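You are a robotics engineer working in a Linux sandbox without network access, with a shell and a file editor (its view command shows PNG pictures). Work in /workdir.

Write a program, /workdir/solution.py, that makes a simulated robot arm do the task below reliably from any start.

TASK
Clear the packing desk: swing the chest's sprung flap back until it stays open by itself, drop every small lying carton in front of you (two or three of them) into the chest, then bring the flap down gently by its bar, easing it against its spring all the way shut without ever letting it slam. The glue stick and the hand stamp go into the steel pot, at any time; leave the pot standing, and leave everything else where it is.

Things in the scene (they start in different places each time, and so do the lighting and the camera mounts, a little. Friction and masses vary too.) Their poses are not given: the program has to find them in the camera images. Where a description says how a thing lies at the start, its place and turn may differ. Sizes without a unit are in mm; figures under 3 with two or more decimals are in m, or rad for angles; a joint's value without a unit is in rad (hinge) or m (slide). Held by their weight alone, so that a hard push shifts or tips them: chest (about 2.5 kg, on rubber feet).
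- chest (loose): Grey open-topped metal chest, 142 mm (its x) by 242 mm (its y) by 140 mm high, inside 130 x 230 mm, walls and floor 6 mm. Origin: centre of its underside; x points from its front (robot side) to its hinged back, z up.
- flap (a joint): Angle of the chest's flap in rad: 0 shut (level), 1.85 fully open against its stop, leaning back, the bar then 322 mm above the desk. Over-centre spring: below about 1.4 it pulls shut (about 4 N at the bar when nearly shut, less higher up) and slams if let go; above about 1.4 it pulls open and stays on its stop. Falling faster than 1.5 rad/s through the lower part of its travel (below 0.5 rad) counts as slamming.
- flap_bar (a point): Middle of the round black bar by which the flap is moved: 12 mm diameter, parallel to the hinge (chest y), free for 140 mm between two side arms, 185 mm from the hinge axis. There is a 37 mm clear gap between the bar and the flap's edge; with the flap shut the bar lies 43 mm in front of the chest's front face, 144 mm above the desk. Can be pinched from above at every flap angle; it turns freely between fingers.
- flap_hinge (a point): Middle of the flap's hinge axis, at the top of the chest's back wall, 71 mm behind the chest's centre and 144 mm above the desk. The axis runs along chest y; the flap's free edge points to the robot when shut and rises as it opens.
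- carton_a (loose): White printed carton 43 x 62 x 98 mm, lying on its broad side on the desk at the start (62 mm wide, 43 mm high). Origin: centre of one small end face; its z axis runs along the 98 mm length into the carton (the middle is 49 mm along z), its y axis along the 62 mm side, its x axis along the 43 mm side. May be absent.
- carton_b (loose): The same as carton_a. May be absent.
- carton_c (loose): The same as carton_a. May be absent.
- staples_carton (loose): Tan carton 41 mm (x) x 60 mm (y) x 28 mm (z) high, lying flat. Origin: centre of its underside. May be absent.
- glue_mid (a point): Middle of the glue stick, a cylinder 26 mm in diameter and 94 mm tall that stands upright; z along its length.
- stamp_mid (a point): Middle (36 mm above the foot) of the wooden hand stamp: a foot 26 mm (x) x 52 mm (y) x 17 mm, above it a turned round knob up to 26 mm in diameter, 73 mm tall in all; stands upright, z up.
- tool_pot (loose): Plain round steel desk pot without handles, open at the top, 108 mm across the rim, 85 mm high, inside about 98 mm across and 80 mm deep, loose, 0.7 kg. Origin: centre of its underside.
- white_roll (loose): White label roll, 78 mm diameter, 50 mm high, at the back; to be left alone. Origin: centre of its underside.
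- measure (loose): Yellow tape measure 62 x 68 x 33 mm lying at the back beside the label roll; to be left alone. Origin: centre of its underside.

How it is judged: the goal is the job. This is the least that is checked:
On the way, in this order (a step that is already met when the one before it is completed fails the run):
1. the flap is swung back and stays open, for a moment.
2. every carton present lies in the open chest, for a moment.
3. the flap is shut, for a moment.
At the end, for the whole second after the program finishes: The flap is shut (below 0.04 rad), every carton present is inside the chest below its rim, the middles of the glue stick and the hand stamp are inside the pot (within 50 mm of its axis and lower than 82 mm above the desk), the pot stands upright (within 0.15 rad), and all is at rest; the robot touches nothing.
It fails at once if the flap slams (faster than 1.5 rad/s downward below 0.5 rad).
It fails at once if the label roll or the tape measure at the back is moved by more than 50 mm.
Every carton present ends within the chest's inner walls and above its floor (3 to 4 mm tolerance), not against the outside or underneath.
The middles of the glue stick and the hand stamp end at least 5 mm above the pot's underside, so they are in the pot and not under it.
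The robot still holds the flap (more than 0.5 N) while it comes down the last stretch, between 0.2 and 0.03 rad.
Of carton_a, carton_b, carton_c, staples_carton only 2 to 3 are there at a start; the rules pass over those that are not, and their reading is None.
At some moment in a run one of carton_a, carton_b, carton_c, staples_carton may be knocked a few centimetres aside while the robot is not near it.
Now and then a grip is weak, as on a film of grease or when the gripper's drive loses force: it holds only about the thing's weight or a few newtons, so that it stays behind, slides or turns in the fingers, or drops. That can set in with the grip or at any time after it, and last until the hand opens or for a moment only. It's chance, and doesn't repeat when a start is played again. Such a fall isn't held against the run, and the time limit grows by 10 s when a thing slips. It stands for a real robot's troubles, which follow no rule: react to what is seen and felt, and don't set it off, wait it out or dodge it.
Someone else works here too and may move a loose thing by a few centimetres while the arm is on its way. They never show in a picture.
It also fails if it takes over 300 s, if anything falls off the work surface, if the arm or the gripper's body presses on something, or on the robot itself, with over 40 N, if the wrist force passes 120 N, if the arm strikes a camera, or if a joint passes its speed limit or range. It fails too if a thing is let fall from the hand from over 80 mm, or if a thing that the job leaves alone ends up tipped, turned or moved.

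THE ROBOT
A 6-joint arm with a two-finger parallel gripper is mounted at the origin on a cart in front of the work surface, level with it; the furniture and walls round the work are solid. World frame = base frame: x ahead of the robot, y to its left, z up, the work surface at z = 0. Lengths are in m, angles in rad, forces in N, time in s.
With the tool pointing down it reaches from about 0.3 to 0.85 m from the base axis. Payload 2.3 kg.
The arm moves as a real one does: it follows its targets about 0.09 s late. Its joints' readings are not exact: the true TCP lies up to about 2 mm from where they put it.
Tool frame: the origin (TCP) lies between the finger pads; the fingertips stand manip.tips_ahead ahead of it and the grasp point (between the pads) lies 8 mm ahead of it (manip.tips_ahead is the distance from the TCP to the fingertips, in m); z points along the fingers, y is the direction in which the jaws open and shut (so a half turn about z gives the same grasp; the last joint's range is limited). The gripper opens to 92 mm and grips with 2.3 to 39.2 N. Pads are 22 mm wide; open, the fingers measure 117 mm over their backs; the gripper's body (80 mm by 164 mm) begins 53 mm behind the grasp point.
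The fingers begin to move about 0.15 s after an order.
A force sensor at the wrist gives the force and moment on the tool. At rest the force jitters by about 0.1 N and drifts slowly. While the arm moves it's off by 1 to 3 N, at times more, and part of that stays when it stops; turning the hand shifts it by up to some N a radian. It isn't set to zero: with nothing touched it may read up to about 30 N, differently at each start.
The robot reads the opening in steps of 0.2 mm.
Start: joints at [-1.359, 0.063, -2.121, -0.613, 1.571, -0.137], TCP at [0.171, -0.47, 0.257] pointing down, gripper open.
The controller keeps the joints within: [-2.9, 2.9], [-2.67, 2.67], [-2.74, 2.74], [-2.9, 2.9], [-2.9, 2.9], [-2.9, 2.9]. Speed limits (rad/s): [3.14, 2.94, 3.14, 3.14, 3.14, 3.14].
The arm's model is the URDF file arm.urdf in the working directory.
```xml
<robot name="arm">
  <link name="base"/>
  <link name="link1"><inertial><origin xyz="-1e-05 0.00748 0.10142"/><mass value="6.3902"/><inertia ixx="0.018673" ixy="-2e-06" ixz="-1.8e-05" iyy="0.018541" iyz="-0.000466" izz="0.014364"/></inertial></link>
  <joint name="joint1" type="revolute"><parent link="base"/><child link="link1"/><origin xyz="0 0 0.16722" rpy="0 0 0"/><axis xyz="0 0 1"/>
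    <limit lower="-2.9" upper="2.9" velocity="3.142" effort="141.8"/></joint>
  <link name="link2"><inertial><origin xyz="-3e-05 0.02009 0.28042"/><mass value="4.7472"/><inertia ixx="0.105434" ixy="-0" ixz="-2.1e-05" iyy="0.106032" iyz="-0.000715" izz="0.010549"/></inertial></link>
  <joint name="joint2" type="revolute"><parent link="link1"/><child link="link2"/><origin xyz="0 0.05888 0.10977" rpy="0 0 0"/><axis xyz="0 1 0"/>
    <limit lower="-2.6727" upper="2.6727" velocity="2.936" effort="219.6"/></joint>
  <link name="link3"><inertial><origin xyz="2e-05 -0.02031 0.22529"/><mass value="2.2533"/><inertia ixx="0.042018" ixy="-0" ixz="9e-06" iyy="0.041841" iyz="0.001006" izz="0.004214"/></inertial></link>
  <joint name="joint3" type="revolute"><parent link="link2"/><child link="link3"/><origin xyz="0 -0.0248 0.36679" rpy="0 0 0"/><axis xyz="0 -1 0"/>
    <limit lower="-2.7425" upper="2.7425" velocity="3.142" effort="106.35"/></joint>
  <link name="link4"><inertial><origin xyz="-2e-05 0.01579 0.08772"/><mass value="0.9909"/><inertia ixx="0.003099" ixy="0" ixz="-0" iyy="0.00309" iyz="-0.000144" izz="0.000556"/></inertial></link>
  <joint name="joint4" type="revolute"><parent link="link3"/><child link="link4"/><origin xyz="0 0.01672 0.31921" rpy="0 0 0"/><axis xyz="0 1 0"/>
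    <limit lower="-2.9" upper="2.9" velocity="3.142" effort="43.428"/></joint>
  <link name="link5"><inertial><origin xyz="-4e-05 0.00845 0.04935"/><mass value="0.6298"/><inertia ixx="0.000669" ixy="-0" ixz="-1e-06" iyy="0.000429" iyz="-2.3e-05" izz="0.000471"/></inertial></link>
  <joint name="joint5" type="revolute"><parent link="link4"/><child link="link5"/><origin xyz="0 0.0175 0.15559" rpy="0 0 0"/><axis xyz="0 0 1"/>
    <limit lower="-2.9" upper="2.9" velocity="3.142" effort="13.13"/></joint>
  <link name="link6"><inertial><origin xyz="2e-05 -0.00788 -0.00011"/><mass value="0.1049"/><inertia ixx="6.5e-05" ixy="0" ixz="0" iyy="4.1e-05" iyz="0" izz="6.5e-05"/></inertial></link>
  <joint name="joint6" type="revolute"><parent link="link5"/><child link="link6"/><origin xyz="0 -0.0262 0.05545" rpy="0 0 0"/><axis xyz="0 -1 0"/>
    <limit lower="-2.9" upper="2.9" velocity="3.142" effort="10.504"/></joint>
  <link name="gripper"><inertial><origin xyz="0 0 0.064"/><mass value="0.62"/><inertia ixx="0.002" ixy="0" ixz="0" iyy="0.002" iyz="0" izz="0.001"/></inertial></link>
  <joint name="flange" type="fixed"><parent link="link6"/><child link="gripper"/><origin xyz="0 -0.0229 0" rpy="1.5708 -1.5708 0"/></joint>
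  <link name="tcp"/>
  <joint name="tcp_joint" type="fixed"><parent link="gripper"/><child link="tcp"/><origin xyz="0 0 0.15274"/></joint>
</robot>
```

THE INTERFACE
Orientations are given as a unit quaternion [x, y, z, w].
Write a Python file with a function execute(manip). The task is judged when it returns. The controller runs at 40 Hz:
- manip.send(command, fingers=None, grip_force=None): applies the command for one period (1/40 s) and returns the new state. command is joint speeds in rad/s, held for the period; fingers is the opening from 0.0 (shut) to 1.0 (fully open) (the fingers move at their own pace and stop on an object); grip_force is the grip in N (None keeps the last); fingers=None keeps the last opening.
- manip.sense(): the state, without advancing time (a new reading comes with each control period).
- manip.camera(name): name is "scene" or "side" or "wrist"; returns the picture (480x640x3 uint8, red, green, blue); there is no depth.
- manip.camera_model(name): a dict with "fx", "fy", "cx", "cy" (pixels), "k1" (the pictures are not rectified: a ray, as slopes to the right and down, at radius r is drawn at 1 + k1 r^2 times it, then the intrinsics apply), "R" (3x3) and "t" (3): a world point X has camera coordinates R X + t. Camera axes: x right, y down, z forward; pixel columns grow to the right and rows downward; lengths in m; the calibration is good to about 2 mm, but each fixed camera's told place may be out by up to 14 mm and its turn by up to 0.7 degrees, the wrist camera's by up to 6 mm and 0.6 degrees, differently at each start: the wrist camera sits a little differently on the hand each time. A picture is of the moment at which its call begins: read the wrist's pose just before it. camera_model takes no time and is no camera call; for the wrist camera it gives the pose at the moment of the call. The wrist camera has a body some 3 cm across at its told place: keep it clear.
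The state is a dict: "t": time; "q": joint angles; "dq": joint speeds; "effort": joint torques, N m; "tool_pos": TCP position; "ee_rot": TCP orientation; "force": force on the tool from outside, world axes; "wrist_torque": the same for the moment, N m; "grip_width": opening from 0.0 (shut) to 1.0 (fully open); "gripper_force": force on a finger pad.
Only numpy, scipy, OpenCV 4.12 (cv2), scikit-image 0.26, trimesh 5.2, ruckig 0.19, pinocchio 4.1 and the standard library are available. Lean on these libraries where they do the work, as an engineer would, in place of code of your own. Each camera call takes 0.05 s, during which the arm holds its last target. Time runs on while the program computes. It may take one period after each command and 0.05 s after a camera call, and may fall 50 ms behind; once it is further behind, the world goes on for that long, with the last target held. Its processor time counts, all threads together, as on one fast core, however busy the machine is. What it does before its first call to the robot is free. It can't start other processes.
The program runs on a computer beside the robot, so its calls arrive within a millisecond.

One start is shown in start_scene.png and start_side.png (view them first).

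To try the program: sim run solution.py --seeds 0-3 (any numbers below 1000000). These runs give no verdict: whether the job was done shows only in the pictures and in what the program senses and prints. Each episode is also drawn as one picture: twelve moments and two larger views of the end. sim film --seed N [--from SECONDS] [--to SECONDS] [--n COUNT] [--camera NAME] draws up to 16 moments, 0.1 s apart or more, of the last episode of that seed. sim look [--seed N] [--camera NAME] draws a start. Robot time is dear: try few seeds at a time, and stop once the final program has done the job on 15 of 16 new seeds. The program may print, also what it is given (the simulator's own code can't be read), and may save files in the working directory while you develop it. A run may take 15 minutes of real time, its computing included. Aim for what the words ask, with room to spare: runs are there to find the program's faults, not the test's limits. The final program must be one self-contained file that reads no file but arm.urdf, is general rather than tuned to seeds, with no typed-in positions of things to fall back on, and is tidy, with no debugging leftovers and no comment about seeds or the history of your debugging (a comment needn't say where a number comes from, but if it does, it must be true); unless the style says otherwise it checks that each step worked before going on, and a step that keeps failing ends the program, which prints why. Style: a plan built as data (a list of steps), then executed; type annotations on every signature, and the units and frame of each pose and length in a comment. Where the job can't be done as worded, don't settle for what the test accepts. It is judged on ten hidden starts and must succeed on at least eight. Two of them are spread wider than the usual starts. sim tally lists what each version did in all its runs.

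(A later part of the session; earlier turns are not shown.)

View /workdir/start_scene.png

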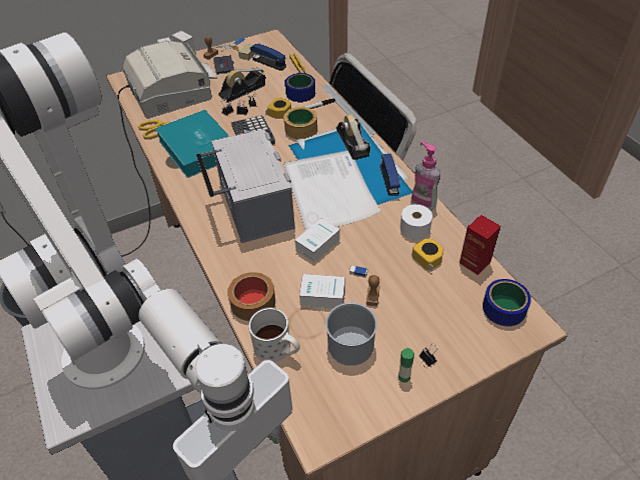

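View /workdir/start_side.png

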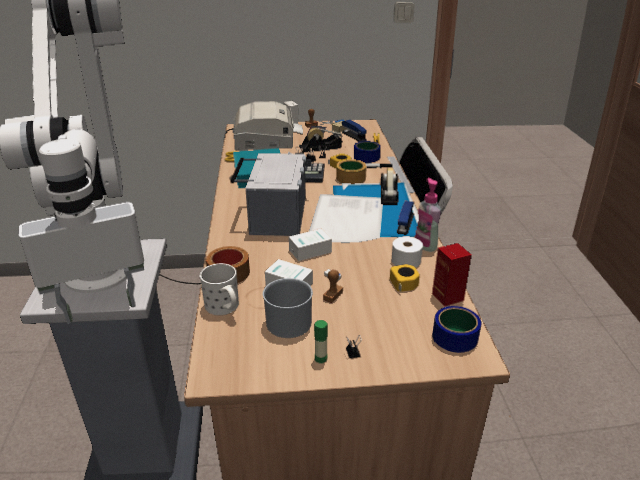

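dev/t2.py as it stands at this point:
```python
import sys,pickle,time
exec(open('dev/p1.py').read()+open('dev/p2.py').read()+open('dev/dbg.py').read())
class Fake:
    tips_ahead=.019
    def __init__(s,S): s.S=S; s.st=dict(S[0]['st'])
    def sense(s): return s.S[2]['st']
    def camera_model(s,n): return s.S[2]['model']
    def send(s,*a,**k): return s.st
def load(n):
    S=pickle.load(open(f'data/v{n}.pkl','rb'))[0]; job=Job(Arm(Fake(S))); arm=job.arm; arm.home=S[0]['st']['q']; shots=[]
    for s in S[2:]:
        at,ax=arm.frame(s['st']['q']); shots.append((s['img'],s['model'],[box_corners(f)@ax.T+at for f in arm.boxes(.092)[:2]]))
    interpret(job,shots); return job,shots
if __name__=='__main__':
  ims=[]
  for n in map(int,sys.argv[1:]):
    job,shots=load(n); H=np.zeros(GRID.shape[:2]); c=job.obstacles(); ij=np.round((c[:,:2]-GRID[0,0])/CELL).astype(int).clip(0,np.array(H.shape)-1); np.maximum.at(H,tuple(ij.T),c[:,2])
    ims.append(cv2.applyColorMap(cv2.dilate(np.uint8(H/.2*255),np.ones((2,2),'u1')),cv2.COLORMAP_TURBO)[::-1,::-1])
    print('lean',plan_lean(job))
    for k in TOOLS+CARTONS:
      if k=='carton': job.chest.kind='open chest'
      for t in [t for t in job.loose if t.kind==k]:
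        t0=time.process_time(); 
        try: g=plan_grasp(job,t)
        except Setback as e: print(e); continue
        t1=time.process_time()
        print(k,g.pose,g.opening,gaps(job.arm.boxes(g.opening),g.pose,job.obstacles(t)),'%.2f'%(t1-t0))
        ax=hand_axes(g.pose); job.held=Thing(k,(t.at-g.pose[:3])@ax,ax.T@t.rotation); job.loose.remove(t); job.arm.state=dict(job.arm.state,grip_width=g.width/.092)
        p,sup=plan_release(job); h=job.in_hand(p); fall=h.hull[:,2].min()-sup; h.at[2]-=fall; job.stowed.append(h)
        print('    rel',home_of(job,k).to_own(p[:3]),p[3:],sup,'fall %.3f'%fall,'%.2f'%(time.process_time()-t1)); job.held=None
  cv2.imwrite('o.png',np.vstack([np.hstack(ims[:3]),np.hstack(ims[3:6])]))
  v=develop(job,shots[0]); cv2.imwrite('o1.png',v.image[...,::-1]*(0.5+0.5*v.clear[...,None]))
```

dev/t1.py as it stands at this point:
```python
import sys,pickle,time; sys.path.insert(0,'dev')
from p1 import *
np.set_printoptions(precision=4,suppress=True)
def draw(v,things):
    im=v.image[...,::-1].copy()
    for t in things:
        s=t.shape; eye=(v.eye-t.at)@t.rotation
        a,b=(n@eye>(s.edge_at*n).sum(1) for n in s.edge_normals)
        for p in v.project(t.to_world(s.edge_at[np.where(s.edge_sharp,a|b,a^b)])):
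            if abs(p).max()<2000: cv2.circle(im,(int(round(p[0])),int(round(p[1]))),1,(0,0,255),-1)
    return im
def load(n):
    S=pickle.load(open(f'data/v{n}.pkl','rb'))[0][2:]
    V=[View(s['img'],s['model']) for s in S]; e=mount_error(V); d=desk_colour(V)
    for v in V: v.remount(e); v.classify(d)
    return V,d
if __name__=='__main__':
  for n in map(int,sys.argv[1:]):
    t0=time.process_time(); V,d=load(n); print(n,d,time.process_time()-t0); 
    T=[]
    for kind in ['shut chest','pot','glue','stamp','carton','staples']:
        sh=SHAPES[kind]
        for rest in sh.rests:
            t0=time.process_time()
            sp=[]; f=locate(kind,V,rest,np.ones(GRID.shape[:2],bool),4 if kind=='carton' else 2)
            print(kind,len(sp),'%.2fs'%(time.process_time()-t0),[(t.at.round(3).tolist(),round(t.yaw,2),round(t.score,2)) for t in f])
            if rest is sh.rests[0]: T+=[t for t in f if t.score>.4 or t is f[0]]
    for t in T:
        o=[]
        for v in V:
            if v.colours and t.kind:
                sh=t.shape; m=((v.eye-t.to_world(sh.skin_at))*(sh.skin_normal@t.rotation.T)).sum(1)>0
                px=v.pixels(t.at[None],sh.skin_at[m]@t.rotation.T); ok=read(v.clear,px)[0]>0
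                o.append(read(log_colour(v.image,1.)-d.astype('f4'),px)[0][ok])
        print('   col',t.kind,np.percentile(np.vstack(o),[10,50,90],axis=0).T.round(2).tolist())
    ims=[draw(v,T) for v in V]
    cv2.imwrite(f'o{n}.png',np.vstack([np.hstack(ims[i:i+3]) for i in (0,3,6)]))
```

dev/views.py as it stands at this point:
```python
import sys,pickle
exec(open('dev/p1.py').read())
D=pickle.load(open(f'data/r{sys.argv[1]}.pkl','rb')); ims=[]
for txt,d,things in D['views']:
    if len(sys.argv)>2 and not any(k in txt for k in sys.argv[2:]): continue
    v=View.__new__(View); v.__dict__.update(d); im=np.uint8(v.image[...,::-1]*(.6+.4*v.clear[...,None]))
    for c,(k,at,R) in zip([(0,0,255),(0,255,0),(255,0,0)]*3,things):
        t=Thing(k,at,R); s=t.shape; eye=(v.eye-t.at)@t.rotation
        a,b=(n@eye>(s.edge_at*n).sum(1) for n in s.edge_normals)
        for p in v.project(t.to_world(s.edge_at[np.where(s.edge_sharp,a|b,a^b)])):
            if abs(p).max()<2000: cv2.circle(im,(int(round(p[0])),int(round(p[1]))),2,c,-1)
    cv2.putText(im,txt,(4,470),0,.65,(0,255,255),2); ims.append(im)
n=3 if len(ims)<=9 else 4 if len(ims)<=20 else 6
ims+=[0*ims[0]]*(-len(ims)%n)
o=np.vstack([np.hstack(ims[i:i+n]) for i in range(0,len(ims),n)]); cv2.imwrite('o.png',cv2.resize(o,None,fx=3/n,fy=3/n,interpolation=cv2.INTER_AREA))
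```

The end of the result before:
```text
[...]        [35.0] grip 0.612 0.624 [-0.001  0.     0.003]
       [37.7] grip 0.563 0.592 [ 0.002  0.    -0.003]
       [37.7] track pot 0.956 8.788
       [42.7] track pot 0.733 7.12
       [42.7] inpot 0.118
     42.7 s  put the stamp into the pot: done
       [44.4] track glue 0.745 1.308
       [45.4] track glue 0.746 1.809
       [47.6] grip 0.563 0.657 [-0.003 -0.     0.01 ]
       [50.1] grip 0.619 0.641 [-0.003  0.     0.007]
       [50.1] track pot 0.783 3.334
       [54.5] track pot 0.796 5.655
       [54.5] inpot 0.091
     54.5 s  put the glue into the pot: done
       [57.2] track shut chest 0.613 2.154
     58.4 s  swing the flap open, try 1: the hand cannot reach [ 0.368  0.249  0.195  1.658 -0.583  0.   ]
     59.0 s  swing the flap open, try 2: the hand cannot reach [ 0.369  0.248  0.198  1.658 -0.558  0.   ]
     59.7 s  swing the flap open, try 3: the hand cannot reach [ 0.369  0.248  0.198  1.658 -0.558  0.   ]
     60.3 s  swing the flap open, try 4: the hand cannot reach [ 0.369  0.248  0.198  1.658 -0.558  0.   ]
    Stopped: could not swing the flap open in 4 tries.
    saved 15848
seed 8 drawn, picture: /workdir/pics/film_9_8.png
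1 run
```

```bash
cd /workdir; python3 dev/views.py 8; cat > dev/t3.py <<'E'
exec(open('dev/t2.py').read().split("if __name__")[0])
S=pickle.load(open(f'data/v8.pkl','rb'))[0]; job=Job(Arm(Fake(S))); arm=job.arm; arm.home=S[0]['st']['q']
JOINT_LIMITS=JOINT_LIMITS+1
for at,yaw in [((.502,.272,0),.09),((.513,.158,0),.09),((.466,.244,0),-.12),((.45,.17,0),-.3),((.45,.17,0),.3)]:
    c=Thing('shut chest',np.array(at),turn('z',yaw)); print(at,yaw)
    for lean in (0,.4,.8):
      for pitch in (0,-.4,-.7):
        o=[]
        for ang in (0,.3,.6,.9,1.2):
            p=bar_pose(c,ang,lean); p[5]=pitch*ramp(ang,1.5,.3); q=arm.solve(p)
            j=arm.forearm(q)[0]; o.append('%.2f r%.3f z%.2f'%(q[2],j@[np.cos(q[0]),np.sin(q[0]),0],j[2]))
        print(lean,pitch,' | '.join(o))
E
python3 dev/t3.py
```

View /workdir/o.png

View /workdir/pics/film_9_8.png

```text
(0.502, 0.272, 0) 0.09
0 0 -2.37 r0.252 z0.35 | -2.28 r0.260 z0.40 | -2.14 r0.281 z0.45 | -1.96 r0.315 z0.49 | -1.77 r0.359 z0.52
0 -0.4 -2.19 r0.302 z0.38 | -2.10 r0.308 z0.43 | -2.01 r0.314 z0.47 | -1.88 r0.335 z0.51 | -1.73 r0.368 z0.53
0 -0.7 -2.01 r0.351 z0.39 | -1.92 r0.357 z0.44 | -1.89 r0.346 z0.48 | -1.81 r0.352 z0.51 | -1.70 r0.375 z0.53
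0.4 0 -2.57 r0.197 z0.26 | -2.54 r0.204 z0.31 | -2.38 r0.236 z0.39 | -2.14 r0.282 z0.45 | -1.87 r0.341 z0.50
0.4 -0.4 -2.43 r0.241 z0.30 | -2.38 r0.247 z0.35 | -2.25 r0.266 z0.41 | -2.06 r0.301 z0.46 | -1.83 r0.350 z0.51
0.4 -0.7 -2.25 r0.292 z0.34 | -2.19 r0.298 z0.39 | -2.13 r0.297 z0.43 | -1.99 r0.318 z0.48 | -1.80 r0.357 z0.51
0.8 0 -2.49 r0.183 z0.15 | -2.55 r0.189 z0.20 | -2.52 r0.212 z0.31 | -2.29 r0.258 z0.40 | -1.96 r0.326 z0.48
0.8 -0.4 -2.48 r0.212 z0.19 | -2.50 r0.219 z0.25 | -2.43 r0.237 z0.34 | -2.22 r0.275 z0.42 | -1.93 r0.334 z0.48
0.8 -0.7 -2.40 r0.252 z0.26 | -2.38 r0.258 z0.31 | -2.32 r0.262 z0.36 | -2.15 r0.291 z0.43 | -1.90 r0.340 z0.49
(0.513, 0.158, 0) 0.09
0 0 -2.50 r0.209 z0.35 | -2.40 r0.217 z0.40 | -2.25 r0.241 z0.45 | -2.07 r0.278 z0.49 | -1.88 r0.325 z0.52
0 -0.4 -2.40 r0.239 z0.36 | -2.31 r0.247 z0.41 | -2.19 r0.261 z0.46 | -2.03 r0.289 z0.50 | -1.86 r0.330 z0.52
0 -0.7 -2.29 r0.274 z0.37 | -2.20 r0.281 z0.42 | -2.12 r0.281 z0.46 | -2.00 r0.300 z0.50 | -1.85 r0.334 z0.52
0.4 0 -2.72 r0.148 z0.25 | -2.70 r0.156 z0.31 | -2.51 r0.191 z0.38 | -2.26 r0.242 z0.45 | -1.98 r0.306 z0.50
0.4 -0.4 -2.64 r0.178 z0.27 | -2.60 r0.185 z0.32 | -2.44 r0.211 z0.39 | -2.22 r0.253 z0.45 | -1.96 r0.311 z0.50
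0.4 -0.7 -2.53 r0.212 z0.29 | -2.47 r0.219 z0.35 | -2.37 r0.231 z0.40 | -2.18 r0.264 z0.46 | -1.95 r0.315 z0.50
0.8 0 -2.59 r0.130 z0.14 | -2.69 r0.138 z0.19 | -2.67 r0.164 z0.30 | -2.42 r0.216 z0.40 | -2.07 r0.289 z0.48
0.8 -0.4 -2.57 r0.157 z0.15 | -2.63 r0.164 z0.21 | -2.61 r0.183 z0.31 | -2.38 r0.227 z0.40 | -2.06 r0.294 z0.48
0.8 -0.7 -2.57 r0.179 z0.19 | -2.60 r0.187 z0.24 | -2.54 r0.202 z0.32 | -2.34 r0.238 z0.41 | -2.04 r0.298 z0.48
(0.466, 0.244, 0) -0.12
0 0 -2.46 r0.220 z0.35 | -2.38 r0.227 z0.40 | -2.24 r0.245 z0.45 | -2.08 r0.275 z0.49 | -1.91 r0.314 z0.52
0 -0.4 -2.21 r0.288 z0.39 | -2.12 r0.294 z0.44 | -2.05 r0.291 z0.48 | -1.96 r0.303 z0.51 | -1.85 r0.326 z0.53
0 -0.7 -1.98 r0.354 z0.41 | -1.89 r0.358 z0.46 | -1.89 r0.334 z0.50 | -1.86 r0.327 z0.53 | -1.81 r0.336 z0.54
0.4 0 -2.64 r0.175 z0.27 | -2.61 r0.181 z0.32 | -2.45 r0.206 z0.39 | -2.24 r0.245 z0.45 | -2.00 r0.298 z0.50
0.4 -0.4 -2.43 r0.237 z0.33 | -2.36 r0.241 z0.38 | -2.27 r0.249 z0.43 | -2.12 r0.272 z0.48 | -1.94 r0.310 z0.51
0.4 -0.7 -2.17 r0.307 z0.37 | -2.09 r0.311 z0.43 | -2.09 r0.291 z0.46 | -2.02 r0.295 z0.49 | -1.90 r0.319 z0.52
0.8 0 -2.58 r0.163 z0.17 | -2.64 r0.168 z0.22 | -2.59 r0.186 z0.32 | -2.37 r0.225 z0.41 | -2.08 r0.284 z0.48
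0.8 -0.4 -2.54 r0.206 z0.26 | -2.53 r0.210 z0.31 | -2.44 r0.220 z0.37 | -2.27 r0.248 z0.44 | -2.03 r0.295 z0.49
0.8 -0.7 -2.29 r0.282 z0.34 | -2.23 r0.284 z0.39 | -2.26 r0.260 z0.41 | -2.17 r0.270 z0.46 | -1.99 r0.304 z0.50
(0.45, 0.17, 0) -0.3
0 0 -2.58 r0.180 z0.35 | -2.49 r0.186 z0.40 | -2.35 r0.203 z0.45 | -2.19 r0.231 z0.49 | -2.03 r0.268 z0.52
0 -0.4 -2.31 r0.254 z0.39 | -2.21 r0.259 z0.45 | -2.15 r0.254 z0.49 | -2.06 r0.261 z0.52 | -1.97 r0.282 z0.53
0 -0.7 -2.07 r0.324 z0.42 | -1.97 r0.328 z0.47 | -1.98 r0.299 z0.51 | -1.96 r0.287 z0.53 | -1.93 r0.293 z0.54
0.4 0 -2.76 r0.139 z0.27 | -2.71 r0.144 z0.33 | -2.55 r0.167 z0.40 | -2.34 r0.203 z0.46 | -2.12 r0.253 z0.50
0.4 -0.4 -2.51 r0.208 z0.34 | -2.43 r0.212 z0.40 | -2.34 r0.214 z0.44 | -2.21 r0.232 z0.48 | -2.06 r0.266 z0.51
0.4 -0.7 -2.23 r0.285 z0.39 | -2.15 r0.288 z0.44 | -2.16 r0.261 z0.47 | -2.11 r0.258 z0.50 | -2.01 r0.276 z0.52
0.8 0 -2.69 r0.128 z0.18 | -2.76 r0.133 z0.23 | -2.70 r0.149 z0.33 | -2.48 r0.184 z0.41 | -2.20 r0.239 z0.48
0.8 -0.4 -2.62 r0.182 z0.28 | -2.59 r0.185 z0.33 | -2.51 r0.188 z0.39 | -2.35 r0.210 z0.44 | -2.14 r0.252 z0.49
0.8 -0.7 -2.31 r0.269 z0.36 | -2.24 r0.270 z0.41 | -2.31 r0.234 z0.43 | -2.25 r0.234 z0.46 | -2.09 r0.262 z0.50
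(0.45, 0.17, 0) 0.3
0 0 -2.67 r0.150 z0.35 | -2.56 r0.158 z0.40 | -2.39 r0.183 z0.45 | -2.21 r0.221 z0.49 | -2.03 r0.269 z0.52
0 -0.4 -2.63 r0.166 z0.34 | -2.53 r0.174 z0.40 | -2.38 r0.192 z0.45 | -2.21 r0.226 z0.49 | -2.03 r0.271 z0.52
0 -0.7 -2.56 r0.189 z0.34 | -2.47 r0.197 z0.40 | -2.36 r0.205 z0.45 | -2.20 r0.232 z0.49 | -2.03 r0.273 z0.52
0.4 0 -2.92 r0.085 z0.25 | -2.89 r0.093 z0.31 | -2.67 r0.130 z0.38 | -2.40 r0.184 z0.45 | -2.13 r0.249 z0.50
0.4 -0.4 -2.85 r0.106 z0.25 | -2.83 r0.114 z0.30 | -2.64 r0.143 z0.38 | -2.40 r0.190 z0.44 | -2.13 r0.251 z0.50
0.4 -0.7 -2.78 r0.131 z0.26 | -2.74 r0.139 z0.31 | -2.61 r0.158 z0.38 | -2.39 r0.197 z0.44 | -2.13 r0.254 z0.50
0.8 0 -2.71 r0.061 z0.14 | -2.85 r0.070 z0.19 | -2.87 r0.101 z0.30 | -2.58 r0.156 z0.40 | -2.23 r0.232 z0.48
0.8 -0.4 -2.66 r0.090 z0.13 | -2.78 r0.098 z0.19 | -2.82 r0.117 z0.30 | -2.56 r0.164 z0.39 | -2.23 r0.234 z0.47
0.8 -0.7 -2.67 r0.110 z0.15 | -2.76 r0.119 z0.20 | -2.77 r0.133 z0.30 | -2.55 r0.172 z0.39 | -2.22 r0.237 z0.47
```

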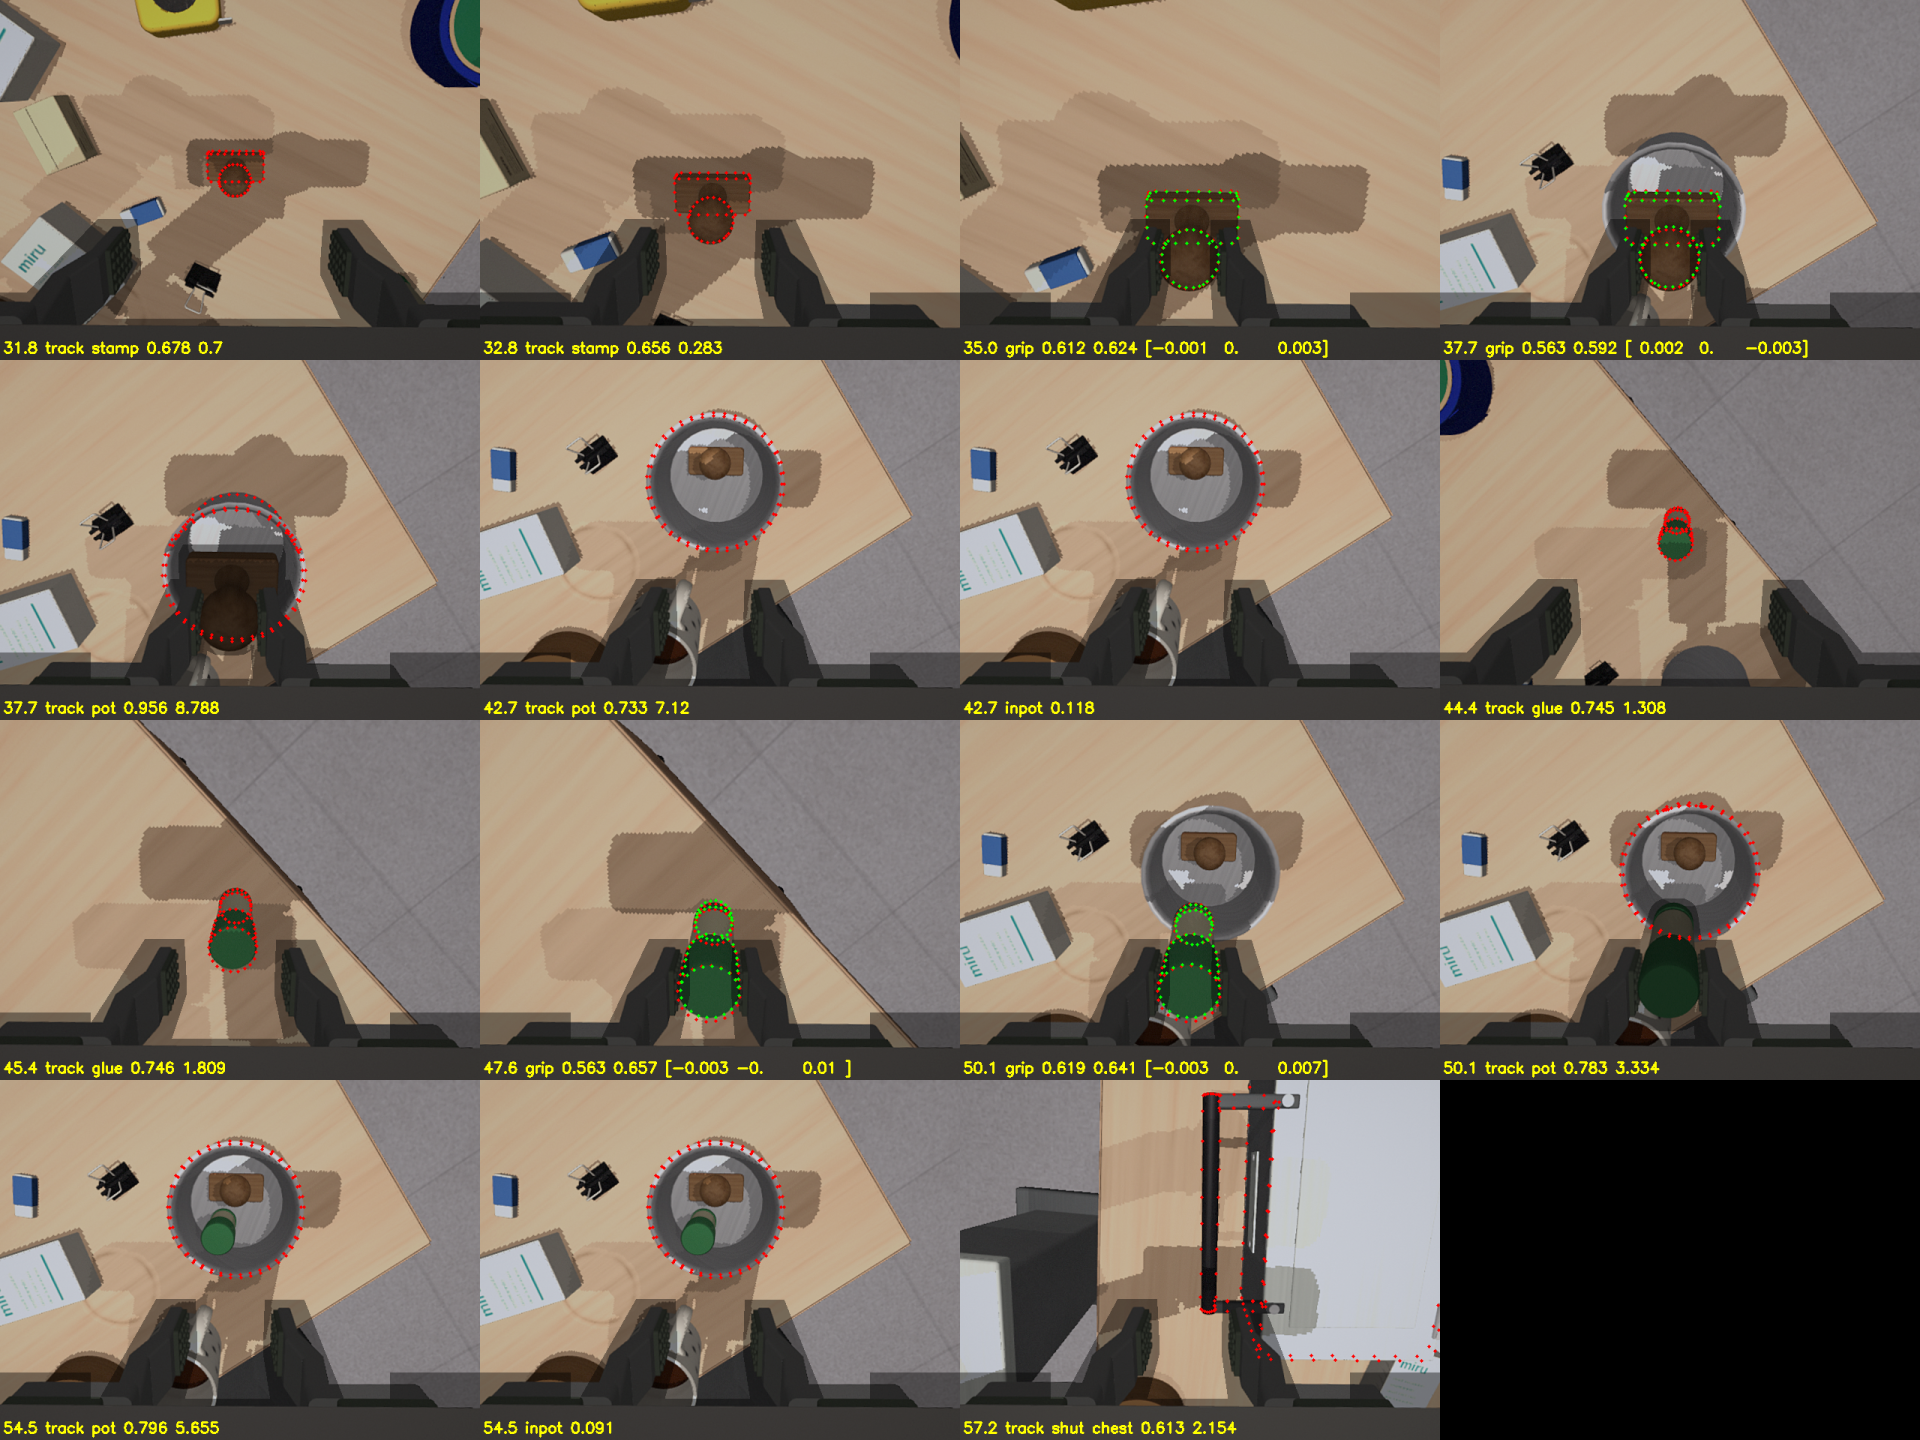

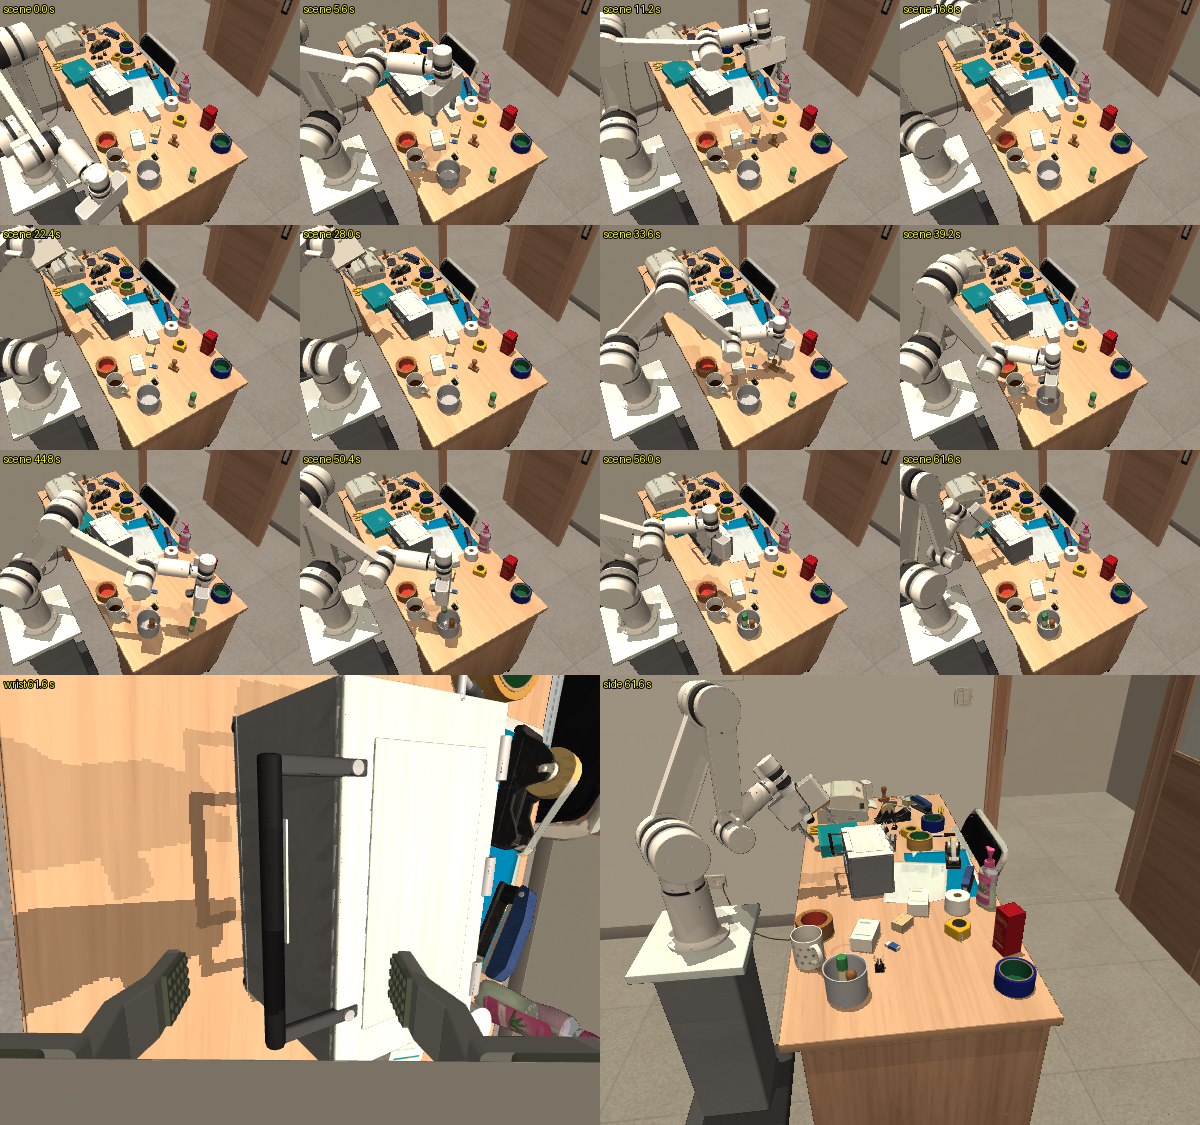

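```bash
cd /workdir; cat > dev/sv.py <<'E'
exec(open('dev/t2.py').read().split("if __name__")[0])
S0=pickle.load(open(f'data/v8.pkl','rb'))[0]
def draw(v,things):
    im=np.uint8(v.image[...,::-1]*(.6+.4*v.clear[...,None]))
    for t in things:
        s=t.shape; eye=(v.eye-t.at)@t.rotation
        a,b=(n@eye>(s.edge_at*n).sum(1) for n in s.edge_normals)
        for p in v.project(t.to_world(s.edge_at[np.where(s.edge_sharp,a|b,a^b)])):
            if abs(p).max()<2000: cv2.circle(im,(int(round(p[0])),int(round(p[1]))),1,(0,0,255),-1)
    return im
def hmap(job):
    H=np.zeros(GRID.shape[:2]); c=job.obstacles(); ij=np.round((c[:,:2]-GRID[0,0])/CELL).astype(int).clip(0,np.array(H.shape)-1); np.maximum.at(H,tuple(ij.T),c[:,2])
    return cv2.applyColorMap(cv2.dilate(np.uint8(H.clip(0,.2)/.2*255),np.ones((2,2),'u1')),cv2.COLORMAP_TURBO)[::-1,::-1]
def newjob():
    job=Job(Arm(Fake(S0))); job.arm.home=S0[0]['st']['q']; return job
if __name__=='__main__':
    D=pickle.load(open(f'data/r{sys.argv[1]}.pkl','rb')); job=newjob(); shots=D['surveys'][0]; interpret(job,shots)
    if len(sys.argv)>2: shots=D['surveys'][int(sys.argv[2])]; job.chest.kind=sys.argv[3]+' chest'; interpret(job,shots)
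    print(job.mount,job.desk_colour)
    V=[develop(job,s) for s in shots]
    for t in job.loose: print(t.kind,np.array([match(t.shape,[v],t.at[None],t.rotation[None],.002)[0,0] for v in V]).round(2))
    ims=[draw(v,[job.chest,job.pot]+job.loose) for v in V]+[cv2.resize(hmap(job),(640,480))]
    cv2.imwrite('o.png',np.vstack([np.hstack(ims[i:i+3]) for i in (0,3,6,9)]))
E
python3 dev/sv.py 8
```

View /workdir/o.png

```text
   survey 23.5s [('shut chest', [0.502, 0.272, 0.0], 0.09, 0.65), ('pot', [0.421, -0.299, 0.0], -0.04, 0.82), ('carton', [0.476, -0.091, 0.022], 1.27, 0.86), ('glue', [0.589, -0.399, 0.047], 0.08, 0.74), ('stamp', [0.631, -0.191, 0.037], -2.68, 0.64), ('carton', [0.634, 0.039, 0.022], 1.51, 0.61), ('staples', [0.587, -0.083, 0.014], 0.81, 0.41)]
[ 0.0019 -0.0062 -0.0002  0.0016 -0.0016  0.0001] [ 5.0684  0.137   0.1842 -0.4556]
carton [0.81 0.88 0.82 0.86 0.79 0.79 0.66 0.85 0.59 0.81 0.73]
glue [0.7  0.7  0.77 0.   0.69 0.71 0.   0.   0.   0.   0.  ]
stamp [0.34 0.57 0.64 0.79 0.65 0.77 0.66 0.   0.   0.   0.42]
carton [0.56 0.23 0.72 0.7  0.58 0.73 0.79 0.78 0.54 0.17 0.11]
staples [0.42 0.54 0.82 0.85 0.43 0.81 0.13 0.69 0.22 0.   0.  ]
```

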